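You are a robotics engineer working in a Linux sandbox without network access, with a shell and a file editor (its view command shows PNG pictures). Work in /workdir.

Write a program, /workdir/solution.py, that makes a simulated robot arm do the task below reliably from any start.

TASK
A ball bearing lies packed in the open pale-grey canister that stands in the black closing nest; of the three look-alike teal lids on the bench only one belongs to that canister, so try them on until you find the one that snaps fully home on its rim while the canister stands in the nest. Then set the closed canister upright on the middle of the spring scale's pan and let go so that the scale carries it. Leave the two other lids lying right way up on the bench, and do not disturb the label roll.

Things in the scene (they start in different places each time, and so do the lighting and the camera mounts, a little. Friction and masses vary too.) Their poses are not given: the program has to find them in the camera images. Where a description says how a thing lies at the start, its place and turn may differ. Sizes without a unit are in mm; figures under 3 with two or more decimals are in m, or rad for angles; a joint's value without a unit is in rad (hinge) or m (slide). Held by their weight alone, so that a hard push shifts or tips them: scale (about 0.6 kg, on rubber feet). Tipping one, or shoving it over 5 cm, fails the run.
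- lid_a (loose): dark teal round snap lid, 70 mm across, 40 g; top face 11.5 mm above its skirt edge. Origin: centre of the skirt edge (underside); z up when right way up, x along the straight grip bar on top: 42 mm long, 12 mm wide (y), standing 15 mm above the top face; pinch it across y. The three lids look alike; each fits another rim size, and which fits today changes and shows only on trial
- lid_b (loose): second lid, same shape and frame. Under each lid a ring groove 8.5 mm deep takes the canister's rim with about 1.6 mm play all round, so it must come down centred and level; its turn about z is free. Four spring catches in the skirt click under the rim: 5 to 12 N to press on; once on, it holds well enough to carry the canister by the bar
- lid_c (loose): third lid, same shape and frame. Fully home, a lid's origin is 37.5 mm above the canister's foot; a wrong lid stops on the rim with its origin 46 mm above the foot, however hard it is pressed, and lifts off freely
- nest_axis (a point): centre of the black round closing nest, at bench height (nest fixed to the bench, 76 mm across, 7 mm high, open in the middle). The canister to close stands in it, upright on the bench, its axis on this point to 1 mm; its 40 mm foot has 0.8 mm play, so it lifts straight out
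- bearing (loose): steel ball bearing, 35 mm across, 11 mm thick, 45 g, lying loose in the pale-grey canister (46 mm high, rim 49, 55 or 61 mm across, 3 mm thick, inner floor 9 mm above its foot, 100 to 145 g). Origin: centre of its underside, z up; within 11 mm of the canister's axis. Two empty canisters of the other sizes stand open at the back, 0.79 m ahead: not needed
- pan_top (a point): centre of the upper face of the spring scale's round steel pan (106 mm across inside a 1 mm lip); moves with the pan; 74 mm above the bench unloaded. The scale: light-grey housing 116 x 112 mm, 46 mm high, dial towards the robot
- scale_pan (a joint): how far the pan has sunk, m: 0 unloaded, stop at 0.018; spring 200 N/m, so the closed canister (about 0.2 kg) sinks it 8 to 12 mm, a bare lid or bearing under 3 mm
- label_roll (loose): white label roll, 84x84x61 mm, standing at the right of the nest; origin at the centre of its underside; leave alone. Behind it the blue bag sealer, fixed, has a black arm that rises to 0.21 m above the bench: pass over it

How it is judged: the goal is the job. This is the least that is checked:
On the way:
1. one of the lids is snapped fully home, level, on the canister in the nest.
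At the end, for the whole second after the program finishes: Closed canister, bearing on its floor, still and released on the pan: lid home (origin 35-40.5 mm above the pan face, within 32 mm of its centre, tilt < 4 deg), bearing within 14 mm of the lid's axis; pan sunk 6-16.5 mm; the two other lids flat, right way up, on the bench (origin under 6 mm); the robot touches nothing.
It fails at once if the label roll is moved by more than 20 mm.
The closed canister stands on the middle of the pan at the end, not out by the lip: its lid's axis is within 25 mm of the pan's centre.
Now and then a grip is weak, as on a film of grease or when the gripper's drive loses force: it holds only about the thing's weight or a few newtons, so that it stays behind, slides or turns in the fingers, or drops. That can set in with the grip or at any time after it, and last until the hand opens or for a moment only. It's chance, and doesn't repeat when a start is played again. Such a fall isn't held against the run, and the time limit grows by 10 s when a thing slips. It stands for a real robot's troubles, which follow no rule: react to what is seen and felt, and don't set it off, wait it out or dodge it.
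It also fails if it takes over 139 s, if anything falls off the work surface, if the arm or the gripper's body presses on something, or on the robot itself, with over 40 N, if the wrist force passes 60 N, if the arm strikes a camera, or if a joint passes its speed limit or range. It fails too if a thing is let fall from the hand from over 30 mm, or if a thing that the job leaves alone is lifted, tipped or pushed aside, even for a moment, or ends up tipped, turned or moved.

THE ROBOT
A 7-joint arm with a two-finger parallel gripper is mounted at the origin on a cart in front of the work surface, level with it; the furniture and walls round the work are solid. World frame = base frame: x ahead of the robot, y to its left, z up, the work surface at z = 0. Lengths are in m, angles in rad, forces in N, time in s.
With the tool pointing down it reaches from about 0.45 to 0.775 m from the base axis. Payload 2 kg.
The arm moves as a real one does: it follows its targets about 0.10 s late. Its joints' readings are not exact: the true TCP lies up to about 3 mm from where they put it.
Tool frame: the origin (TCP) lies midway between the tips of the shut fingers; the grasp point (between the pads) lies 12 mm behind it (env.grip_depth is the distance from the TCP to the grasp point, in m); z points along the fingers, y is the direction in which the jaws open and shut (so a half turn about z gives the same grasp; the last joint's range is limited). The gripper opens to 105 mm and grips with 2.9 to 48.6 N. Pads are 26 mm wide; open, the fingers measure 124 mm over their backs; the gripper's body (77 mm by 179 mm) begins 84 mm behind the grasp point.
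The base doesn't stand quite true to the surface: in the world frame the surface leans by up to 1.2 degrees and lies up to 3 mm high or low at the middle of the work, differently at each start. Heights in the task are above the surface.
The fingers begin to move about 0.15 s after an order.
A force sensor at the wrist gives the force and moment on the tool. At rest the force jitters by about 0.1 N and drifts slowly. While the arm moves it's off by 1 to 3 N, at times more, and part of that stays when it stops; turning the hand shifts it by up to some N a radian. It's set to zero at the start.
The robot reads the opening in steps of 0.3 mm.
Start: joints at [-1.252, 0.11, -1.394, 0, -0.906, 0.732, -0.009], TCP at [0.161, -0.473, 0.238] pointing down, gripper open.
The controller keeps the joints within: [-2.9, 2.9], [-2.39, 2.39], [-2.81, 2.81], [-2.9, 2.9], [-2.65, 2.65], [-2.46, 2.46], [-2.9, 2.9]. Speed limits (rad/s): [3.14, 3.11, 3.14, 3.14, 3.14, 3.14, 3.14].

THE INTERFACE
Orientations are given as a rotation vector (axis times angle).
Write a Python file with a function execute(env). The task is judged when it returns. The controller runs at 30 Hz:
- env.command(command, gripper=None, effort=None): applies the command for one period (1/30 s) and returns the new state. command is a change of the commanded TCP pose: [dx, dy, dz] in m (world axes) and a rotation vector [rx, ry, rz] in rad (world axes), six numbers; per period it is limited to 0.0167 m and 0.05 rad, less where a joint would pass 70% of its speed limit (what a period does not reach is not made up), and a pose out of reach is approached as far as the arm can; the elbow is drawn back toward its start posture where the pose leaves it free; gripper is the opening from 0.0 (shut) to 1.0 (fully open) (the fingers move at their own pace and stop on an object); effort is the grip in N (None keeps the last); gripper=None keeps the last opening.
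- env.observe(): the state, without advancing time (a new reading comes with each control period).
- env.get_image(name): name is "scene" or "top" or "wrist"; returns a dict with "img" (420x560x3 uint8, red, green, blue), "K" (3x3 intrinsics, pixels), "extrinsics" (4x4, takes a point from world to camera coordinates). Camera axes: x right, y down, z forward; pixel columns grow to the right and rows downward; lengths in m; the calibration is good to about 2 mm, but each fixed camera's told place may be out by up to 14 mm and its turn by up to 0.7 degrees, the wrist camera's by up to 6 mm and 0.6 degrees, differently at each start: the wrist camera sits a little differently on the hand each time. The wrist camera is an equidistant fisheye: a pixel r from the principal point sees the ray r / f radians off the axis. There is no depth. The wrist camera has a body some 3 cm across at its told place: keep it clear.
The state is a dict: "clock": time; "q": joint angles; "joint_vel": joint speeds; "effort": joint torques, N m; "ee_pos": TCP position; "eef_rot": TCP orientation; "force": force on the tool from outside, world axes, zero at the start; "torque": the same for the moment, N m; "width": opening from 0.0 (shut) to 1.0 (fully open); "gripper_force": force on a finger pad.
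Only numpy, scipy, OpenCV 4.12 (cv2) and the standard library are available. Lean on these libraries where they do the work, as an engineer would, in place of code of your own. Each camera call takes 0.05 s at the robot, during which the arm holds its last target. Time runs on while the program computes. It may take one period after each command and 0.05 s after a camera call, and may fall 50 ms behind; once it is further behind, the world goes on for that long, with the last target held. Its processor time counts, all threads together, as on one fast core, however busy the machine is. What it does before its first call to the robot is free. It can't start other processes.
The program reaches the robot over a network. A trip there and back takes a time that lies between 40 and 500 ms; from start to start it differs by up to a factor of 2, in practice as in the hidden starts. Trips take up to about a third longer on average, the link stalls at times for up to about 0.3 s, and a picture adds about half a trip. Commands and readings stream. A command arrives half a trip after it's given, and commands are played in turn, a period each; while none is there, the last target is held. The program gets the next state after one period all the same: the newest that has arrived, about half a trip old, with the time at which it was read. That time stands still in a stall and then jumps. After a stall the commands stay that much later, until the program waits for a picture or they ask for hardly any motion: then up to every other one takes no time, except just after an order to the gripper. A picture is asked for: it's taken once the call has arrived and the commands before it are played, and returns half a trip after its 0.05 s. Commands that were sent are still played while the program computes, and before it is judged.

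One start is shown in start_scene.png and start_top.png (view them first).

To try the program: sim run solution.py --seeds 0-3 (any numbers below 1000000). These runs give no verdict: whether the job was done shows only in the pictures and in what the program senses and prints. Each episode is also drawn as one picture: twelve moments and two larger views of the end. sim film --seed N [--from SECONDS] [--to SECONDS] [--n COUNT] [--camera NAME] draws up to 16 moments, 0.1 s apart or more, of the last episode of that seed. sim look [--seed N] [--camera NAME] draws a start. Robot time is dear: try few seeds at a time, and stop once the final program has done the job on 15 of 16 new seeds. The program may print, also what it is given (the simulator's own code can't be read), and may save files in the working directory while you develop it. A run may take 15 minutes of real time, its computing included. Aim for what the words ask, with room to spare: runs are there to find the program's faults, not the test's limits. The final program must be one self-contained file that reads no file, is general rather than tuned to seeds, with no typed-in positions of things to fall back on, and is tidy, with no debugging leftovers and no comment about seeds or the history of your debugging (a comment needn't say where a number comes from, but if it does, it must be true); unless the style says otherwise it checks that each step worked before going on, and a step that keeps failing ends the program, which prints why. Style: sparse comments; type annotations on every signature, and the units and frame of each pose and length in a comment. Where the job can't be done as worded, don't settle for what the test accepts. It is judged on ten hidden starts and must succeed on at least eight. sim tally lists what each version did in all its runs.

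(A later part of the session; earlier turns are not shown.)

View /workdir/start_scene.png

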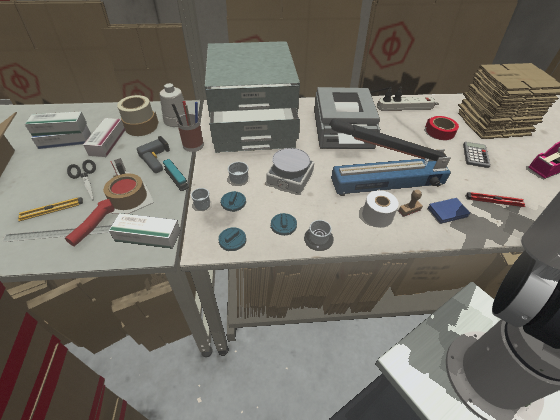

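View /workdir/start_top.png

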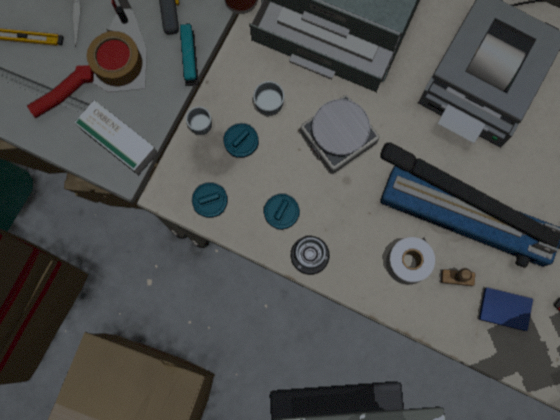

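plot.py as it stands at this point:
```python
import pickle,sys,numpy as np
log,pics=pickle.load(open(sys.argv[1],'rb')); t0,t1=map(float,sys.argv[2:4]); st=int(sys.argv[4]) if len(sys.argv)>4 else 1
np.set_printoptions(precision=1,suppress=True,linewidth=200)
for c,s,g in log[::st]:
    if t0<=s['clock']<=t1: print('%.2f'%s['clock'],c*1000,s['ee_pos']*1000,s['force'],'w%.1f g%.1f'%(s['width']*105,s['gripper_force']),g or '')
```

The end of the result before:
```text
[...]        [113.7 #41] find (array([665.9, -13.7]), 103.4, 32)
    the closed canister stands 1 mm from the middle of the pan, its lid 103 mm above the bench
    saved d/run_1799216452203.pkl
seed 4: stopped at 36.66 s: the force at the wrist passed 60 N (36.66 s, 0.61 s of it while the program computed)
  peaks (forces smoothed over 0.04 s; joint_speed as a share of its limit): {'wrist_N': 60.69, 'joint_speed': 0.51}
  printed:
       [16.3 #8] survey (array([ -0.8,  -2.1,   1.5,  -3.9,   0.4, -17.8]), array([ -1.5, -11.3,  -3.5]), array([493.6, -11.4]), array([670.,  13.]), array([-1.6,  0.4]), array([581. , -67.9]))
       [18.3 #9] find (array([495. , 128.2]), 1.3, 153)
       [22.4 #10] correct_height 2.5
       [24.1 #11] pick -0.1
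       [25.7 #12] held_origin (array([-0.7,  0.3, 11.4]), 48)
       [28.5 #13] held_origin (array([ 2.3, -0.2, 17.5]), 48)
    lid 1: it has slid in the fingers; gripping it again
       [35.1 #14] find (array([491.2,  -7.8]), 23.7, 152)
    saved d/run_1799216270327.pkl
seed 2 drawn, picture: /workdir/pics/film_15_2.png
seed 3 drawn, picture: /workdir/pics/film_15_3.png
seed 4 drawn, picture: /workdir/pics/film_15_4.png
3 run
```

```bash
cd /workdir; sim film --seed 4 --from 25 --to 36.6 --n 16 --camera wrist; python3 plot.py d/run_1799216270327.pkl 25.5 37 4; python3 plot.py d/run_1799216431207.pkl 56.5 61 3
```

```text
picture: /workdir/pics/part_0_4.png
25.73 [495.4 128.1  28.6] [495.3 128.   28.4] [ 0.5  0.6 -0.5] w11.8 g47.8 
25.87 [495.5 128.1  38.6] [495.4 128.   28.7] [ 0.7  0.5 -0.5] w11.8 g47.8 
25.99 [495.8 128.2  60.6] [495.5 128.1  28.9] [ 0.5  0.8 -0.2] w11.8 g47.8 
26.13 [495.9 128.2  70.6] [495.5 128.1  29.1] [ 0.7  1.1 -0.7] w11.8 g47.8 
26.27 [495.7 127.7  71.1] [494.2 127.7  35.4] [ 0.2  0.6 -1.8] w11.8 g47.8 
26.39 [491.6 117.3  71.2] [495.4 127.6  54.4] [-0.5  0.7 -0.7] w11.8 g47.8 
26.53 [481.4  90.8  71.4] [498.2 128.2  71.7] [0.7 0.4 0.3] w11.8 g47.8 
26.66 [469.8  60.9  71.6] [496.9 127.9  73. ] [ 0.3  1.2 -0.4] w11.8 g47.8 
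26.80 [458.8  32.5  71.8] [495.5 122.   73.9] [ 1.7  1.6 -0.2] w11.8 g47.8 
26.93 [453.   17.5  72. ] [485.5  99.8  73.1] [ 0.2  1.1 -0.1] w11.8 g47.8 
27.07 [452.5  16.   72. ] [473.9  70.1  73.6] [ 0.3  2.  -0.6] w11.8 g47.8 
27.20 [457.7  12.6  71.9] [462.6  41.   74.1] [ 0.7  1.7 -0.7] w11.8 g47.8 
27.32 [476.1   0.7  71.8] [454.9  21.6  74.3] [ 1.1  0.4 -0.3] w11.8 g47.8 
27.47 [491.6  -9.3  71.6] [452.9  16.2  73.6] [ 0.4  0.4 -0.9] w11.8 g47.8 
27.60 [494.4 -11.1  71.6] [453.3  15.2  73. ] [-0.7  1.1 -0.1] w11.8 g47.8 
27.73 [494.4 -11.1  71.6] [466.6   6.5  72.4] [0.1 0.7 0.1] w11.8 g47.8 
27.87 [494.4 -11.1  71.6] [485.6  -5.3  71.6] [ 1.  -0.   0.5] w11.8 g47.8 
28.57 [494.4 -11.1  70.8] [494.5 -11.4  72.6] [ 0.5  0.1 -0.2] w11.8 g47.8 
28.71 [494.4 -11.1  69.7] [494.5 -11.4  72.3] [ 0.6  0.1 -0.2] w11.8 g47.8 
28.84 [494.3 -11.1  68.7] [494.3 -11.4  72.1] [ 0.5  0.3 -0.4] w11.8 g47.8 
28.98 [494.3 -11.1  68.4] [494.4 -11.4  71.8] [ 0.2  0.6 -0.4] w11.8 g47.8 
29.10 [494.3 -11.1  68. ] [494.7 -11.4  71.3] [ 0.8  1.1 -0.2] w11.8 g47.8 
29.23 [494.3 -11.1  67.4] [494.9 -11.4  70.8] [ 0.5  0.8 -0.6] w11.8 g47.8 
29.38 [494.3 -11.2  67.1] [495.5 -11.4  70.5] [ 0.6  0.6 -0.5] w11.8 g47.8 
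29.50 [494.3 -11.2  66.9] [496.  -11.4  70.3] [ 0.4  0.5 -0.6] w11.8 g47.8 
29.63 [494.3 -11.2  66.1] [495.3 -11.4  69. ] [ 0.4  0.8 -0.7] w11.8 g47.8 
29.77 [494.3 -11.2  65. ] [494.7 -11.4  68. ] [ 0.4  0.2 -0.6] w11.8 g47.8 
29.91 [494.3 -11.2  64.3] [494.5 -11.4  67.7] [ 0.5  0.3 -0.6] w11.8 g47.8 
30.04 [494.3 -11.2  63.9] [494.6 -11.4  67.1] [ 0.5  0.3 -0.4] w11.8 g47.8 
30.17 [494.3 -11.2  62.9] [494.4 -11.4  66. ] [ 0.5  0.5 -0.4] w11.8 g47.8 
30.31 [494.3 -11.2  61.8] [494.3 -11.4  65. ] [ 0.7  0.8 -0.7] w11.8 g47.8 
30.43 [494.3 -11.2  61.2] [494.3 -11.4  64.7] [ 0.9  0.9 -1. ] w11.8 g47.8 
30.57 [494.3 -11.2  60.6] [494.4 -11.4  63.9] [ 0.7  1.1 -0.4] w11.8 g47.8 
30.71 [494.2 -11.2  59.6] [494.3 -11.4  62.7] [ 0.7  0.9 -0.5] w11.8 g47.8 
30.84 [494.2 -11.2  58.6] [494.2 -11.4  61.9] [ 0.4  1.  -0.3] w11.8 g47.8 
30.97 [494.2 -11.2  58.2] [494.4 -11.4  61.5] [ 0.5  0.9 -0.7] w11.8 g47.8 
31.11 [494.2 -11.2  57.4] [494.4 -11.4  60.6] [ 0.7  0.7 -0.7] w11.8 g47.8 
31.24 [494.2 -11.2  56.3] [494.3 -11.4  59.5] [ 0.7  0.4 -0.5] w11.8 g47.8 
31.38 [494.2 -11.2  55.4] [494.2 -11.4  58.8] [ 0.3  0.5 -0.5] w11.8 g47.8 
31.51 [494.2 -11.2  55. ] [494.4 -11.4  58.3] [ 0.2  0.3 -0.2] w11.8 g47.8 
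31.64 [494.2 -11.2  54.1] [494.4 -11.4  57.3] [0.3 0.2 0.1] w11.8 g48.6 
31.77 [494.2 -11.2  53.2] [494.6 -11.5  56.5] [0.5 0.5 2.4] w11.8 g49.0 
31.90 [494.2 -11.2  53. ] [494.6 -11.5  56.3] [0.2 0.3 4.4] w11.8 g49.4 
32.04 [494.2 -11.2  53. ] [494.8 -11.5  55.7] [0.  0.4 6.6] w11.8 g49.8 
32.17 [494.2 -11.2  53. ] [494.7 -11.5  54.6] [0.8 0.3 1.5] w11.8 g48.8 
32.31 [494.2 -11.2  53. ] [494.4 -11.5  53.4] [1.1 0.6 0.7] w11.8 g48.8 
32.43 [494.2 -11.2  53. ] [494.4 -11.5  53.4] [ 0.5  0.7 -0.4] w26.4 g0.0 
32.58 [494.2 -11.2  53.9] [494.4 -11.5  53.4] [ 0.4  0.8 -0.5] w44.3 g0.0 
32.71 [494.2 -11.2  59.1] [494.4 -11.5  53.4] [ 0.4  0.8 -0.5] w45.8 g0.0 
32.84 [494.3 -11.2  66.9] [494.4 -11.5  53.4] [ 0.3  0.8 -0.5] w46.0 g0.0 
32.98 [494.4 -11.1  72.1] [494.4 -11.5  53.4] [ 0.4  0.9 -0.5] w46.0 g0.0 
33.11 [494.4 -11.1  73. ] [493.2 -11.5  53.6] [ 0.8  0.5 -0.3] w46.0 g0.0 
33.24 [494.5 -11.1  78.2] [491.5 -11.5  60.6] [ 0.3  0.6 -0.1] w46.0 g0.0 
33.38 [494.8 -11.  107.3] [494.2 -11.5  70.1] [0.7 0.5 0.1] w46.0 g0.0 
33.50 [495.3 -10.9 150.6] [494.6 -11.6  73.1] [0.3 0.7 0.1] w46.0 g0.0 
33.64 [495.6 -10.8 179.7] [493.3 -11.5  75.4] [ 0.4  0.5 -0.8] w46.0 g0.0 
33.77 [495.7 -10.7 184.9] [492.3 -11.5  95.8] [ 2.   1.8 -0.4] w46.0 g0.0 
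33.89 [498.3 -12.4 184.9] [494.4 -11.6 132. ] [ 1.2  1.1 -0.2] w46.0 g0.0 
34.04 [506.5 -17.4 184.8] [497.5 -11.7 174.8] [0.5 0.7 0.7] w46.0 g0.0 
34.17 [509.2 -19.1 184.8] [497.5 -11.7 186.4] [0.9 0.4 0.4] w46.0 g0.0 
34.30 [509.2 -19.1 184.8] [496.1 -11.8 186.7] [ 0.1  0.6 -0.1] w46.0 g0.0 
34.44 [509.2 -19.1 184.8] [500.8 -15.4 187.2] [ 0.   0.5 -1. ] w46.0 g0.0 
35.16 [508.7 -18.8 182.5] [509.  -19.8 185.2] [ 0.6  0.6 -0. ] w46.0 g0.0 
35.29 [503.8 -15.5 160. ] [509.  -19.8 185.2] [ 0.5  0.5 -0. ] w46.0 g0.0 
35.42 [495.7  -9.9 122.3] [509.  -19.8 185.2] [ 0.6  0.5 -0. ] w46.0 g0.0 
35.57 [492.3  -7.6 106.6] [509.4 -19.8 185.3] [0.5 0.6 0.2] w46.0 g0.0 
35.70 [492.1  -7.5 105.4] [509.6 -19.4 171.3] [1.1 0.4 0.7] w46.0 g0.0 
35.83 [492.   -7.6  96.2] [500.5 -14.9 136.4] [ 0.6  0.4 -0.5] w46.0 g0.0 
35.97 [491.8  -7.6  72.9] [492.9 -11.2 112.2] [ 0.4 -0.8 -1.2] w46.0 g0.0 
36.09 [491.5  -7.7  52.1] [493.4  -9.8 108.3] [0.4 1.2 0.2] w46.0 g0.0 
36.23 [491.5  -7.7  46.4] [494.7  -8.9 102.8] [0.9 1.4 0.9] w46.0 g0.0 
36.36 [491.5  -7.7  46.3] [493.8  -8.4  84. ] [0.6 0.6 0.8] w46.0 g0.0 
56.65 [529.9  58.6  66.5] [529.7  57.5  66.6] [-0.2  0.3 -0.5] w11.8 g45.5 
56.75 [530.   58.6  65.8] [529.7  57.5  66.6] [-0.2  0.3 -0.5] w11.8 g45.5 
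56.85 [530.1  58.4  63.2] [529.7  57.5  66.6] [-0.1  0.2 -0.6] w11.8 g45.5 
56.95 [530.3  58.3  59.7] [529.7  57.5  66.6] [-0.1  0.3 -0.6] w11.8 g45.5 
57.05 [530.4  58.2  57.8] [529.8  57.7  66.7] [-0.1  0.1 -0.5] w11.8 g45.5 
57.15 [530.4  58.1  57.5] [530.   58.2  66.8] [-0.4  0.2 -0.6] w11.8 g45.5 
57.25 [530.4  58.1  57.5] [530.8  58.5  67. ] [-0.2 -0.3 -0.5] w11.8 g45.5 
57.35 [530.4  58.1  57.5] [531.9  58.6  66. ] [ 0.1 -0.5  0. ] w11.8 g45.5 
57.45 [530.4  58.1  57.5] [533.3  58.7  63.2] [-0.2  0.5 -0.4] w11.8 g45.5 
58.17 [530.4  58.2  56.7] [530.5  58.   58.2] [-0.4  0.3 -0.4] w11.8 g45.5 
58.27 [530.4  58.2  55.9] [530.5  58.   58.2] [-0.4  0.4 -0.4] w11.8 g45.5 
58.36 [530.4  58.2  55.1] [530.5  58.   58.2] [-0.5  0.3 -0.4] w11.8 g45.5 
58.47 [530.4  58.2  54.7] [530.5  58.   58.2] [-0.4  0.2 -0.5] w11.8 g45.5 
58.57 [530.4  58.2  54.6] [530.4  58.   57.8] [-0.3  0.3 -0.1] w11.8 g45.5 
58.67 [530.4  58.2  53.8] [530.5  58.   56.9] [-0.2  0.7 -0.3] w11.8 g45.5 
58.77 [530.4  58.2  53. ] [530.4  58.   56. ] [-0.8  0.2 -0.4] w11.8 g45.5 
58.87 [530.4  58.2  52.2] [530.4  58.   55.3] [-0.5  0.3 -0.6] w11.8 g45.5 
58.97 [530.4  58.2  51.7] [530.4  58.   55.2] [-0.4  0.2 -0.5] w11.8 g45.5 
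59.07 [530.4  58.2  51.6] [530.6  58.   55.1] [-0.3  0.2 -0.4] w11.8 g45.5 
59.17 [530.4  58.2  51.2] [530.6  58.   54.3] [-0.5  0.3 -0.7] w11.8 g45.5 
59.26 [530.4  58.2  50.5] [530.7  58.   54. ] [-1.8  0.1  8.1] w11.8 g47.1 
59.36 [530.4  58.2  50.5] [530.8  58.   54. ] [-2.5 -0.2 11. ] w11.8 g47.6 
59.47 [530.4  58.2  50.4] [531.   58.   53.9] [-2.3 -0.4 11.1] w11.8 g47.7 
59.57 [530.4  58.2  50.4] [531.1  58.   53.9] [-2.6 -0.4 12.4] w11.8 g47.9 
59.67 [530.4  58.2  50.4] [531.5  58.   53.8] [-2.7 -1.  15.9] w11.8 g48.5 
59.77 [530.4  58.2  50.4] [532.1  58.1  53.8] [-2.1 -0.4 16. ] w11.8 g48.5 
60.48 [530.4  58.2  50.8] [532.3  58.1  53.8] [-2.7 -0.2 16.1] w11.8 g48.6 
60.59 [530.4  58.2  52.6] [532.4  58.1  53.8] [-2.7 -0.1 16. ] w11.8 g48.6 
60.68 [530.4  58.2  54.4] [532.4  58.1  53.8] [-2.6 -0.2 16. ] w11.8 g48.6 
60.78 [530.4  58.2  54.8] [532.4  58.1  53.8] [-2.8 -0.3 15.9] w11.8 g48.6 
60.88 [530.4  58.2  55.1] [532.4  58.1  53.8] [-2.7 -0.1 16. ] w11.8 g48.6 
60.98 [530.4  58.2  56.7] [532.4  58.1  53.8] [-2.7 -0.2 15.9] w11.8 g48.6
```

View /workdir/pics/part_0_4.png

```bash
cd /workdir; cat > show.py <<'E'
import pickle,sys,numpy as np,cv2
log,pics=pickle.load(open(sys.argv[1],'rb'))
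t=[cv2.resize(pics[int(i)][1]['img'][90:330,130:400],None,fx=2.2,fy=2.2,interpolation=cv2.INTER_CUBIC) for i in sys.argv[2:]]
while len(t)%3: t.append(0*t[0])
cv2.imwrite('pics/o.png',np.vstack([np.hstack(t[i:i+3]) for i in range(0,len(t),3)])[...,::-1])
E
python3 show.py d/run_1799216270327.pkl 12 13 14
```

View /workdir/pics/o.png

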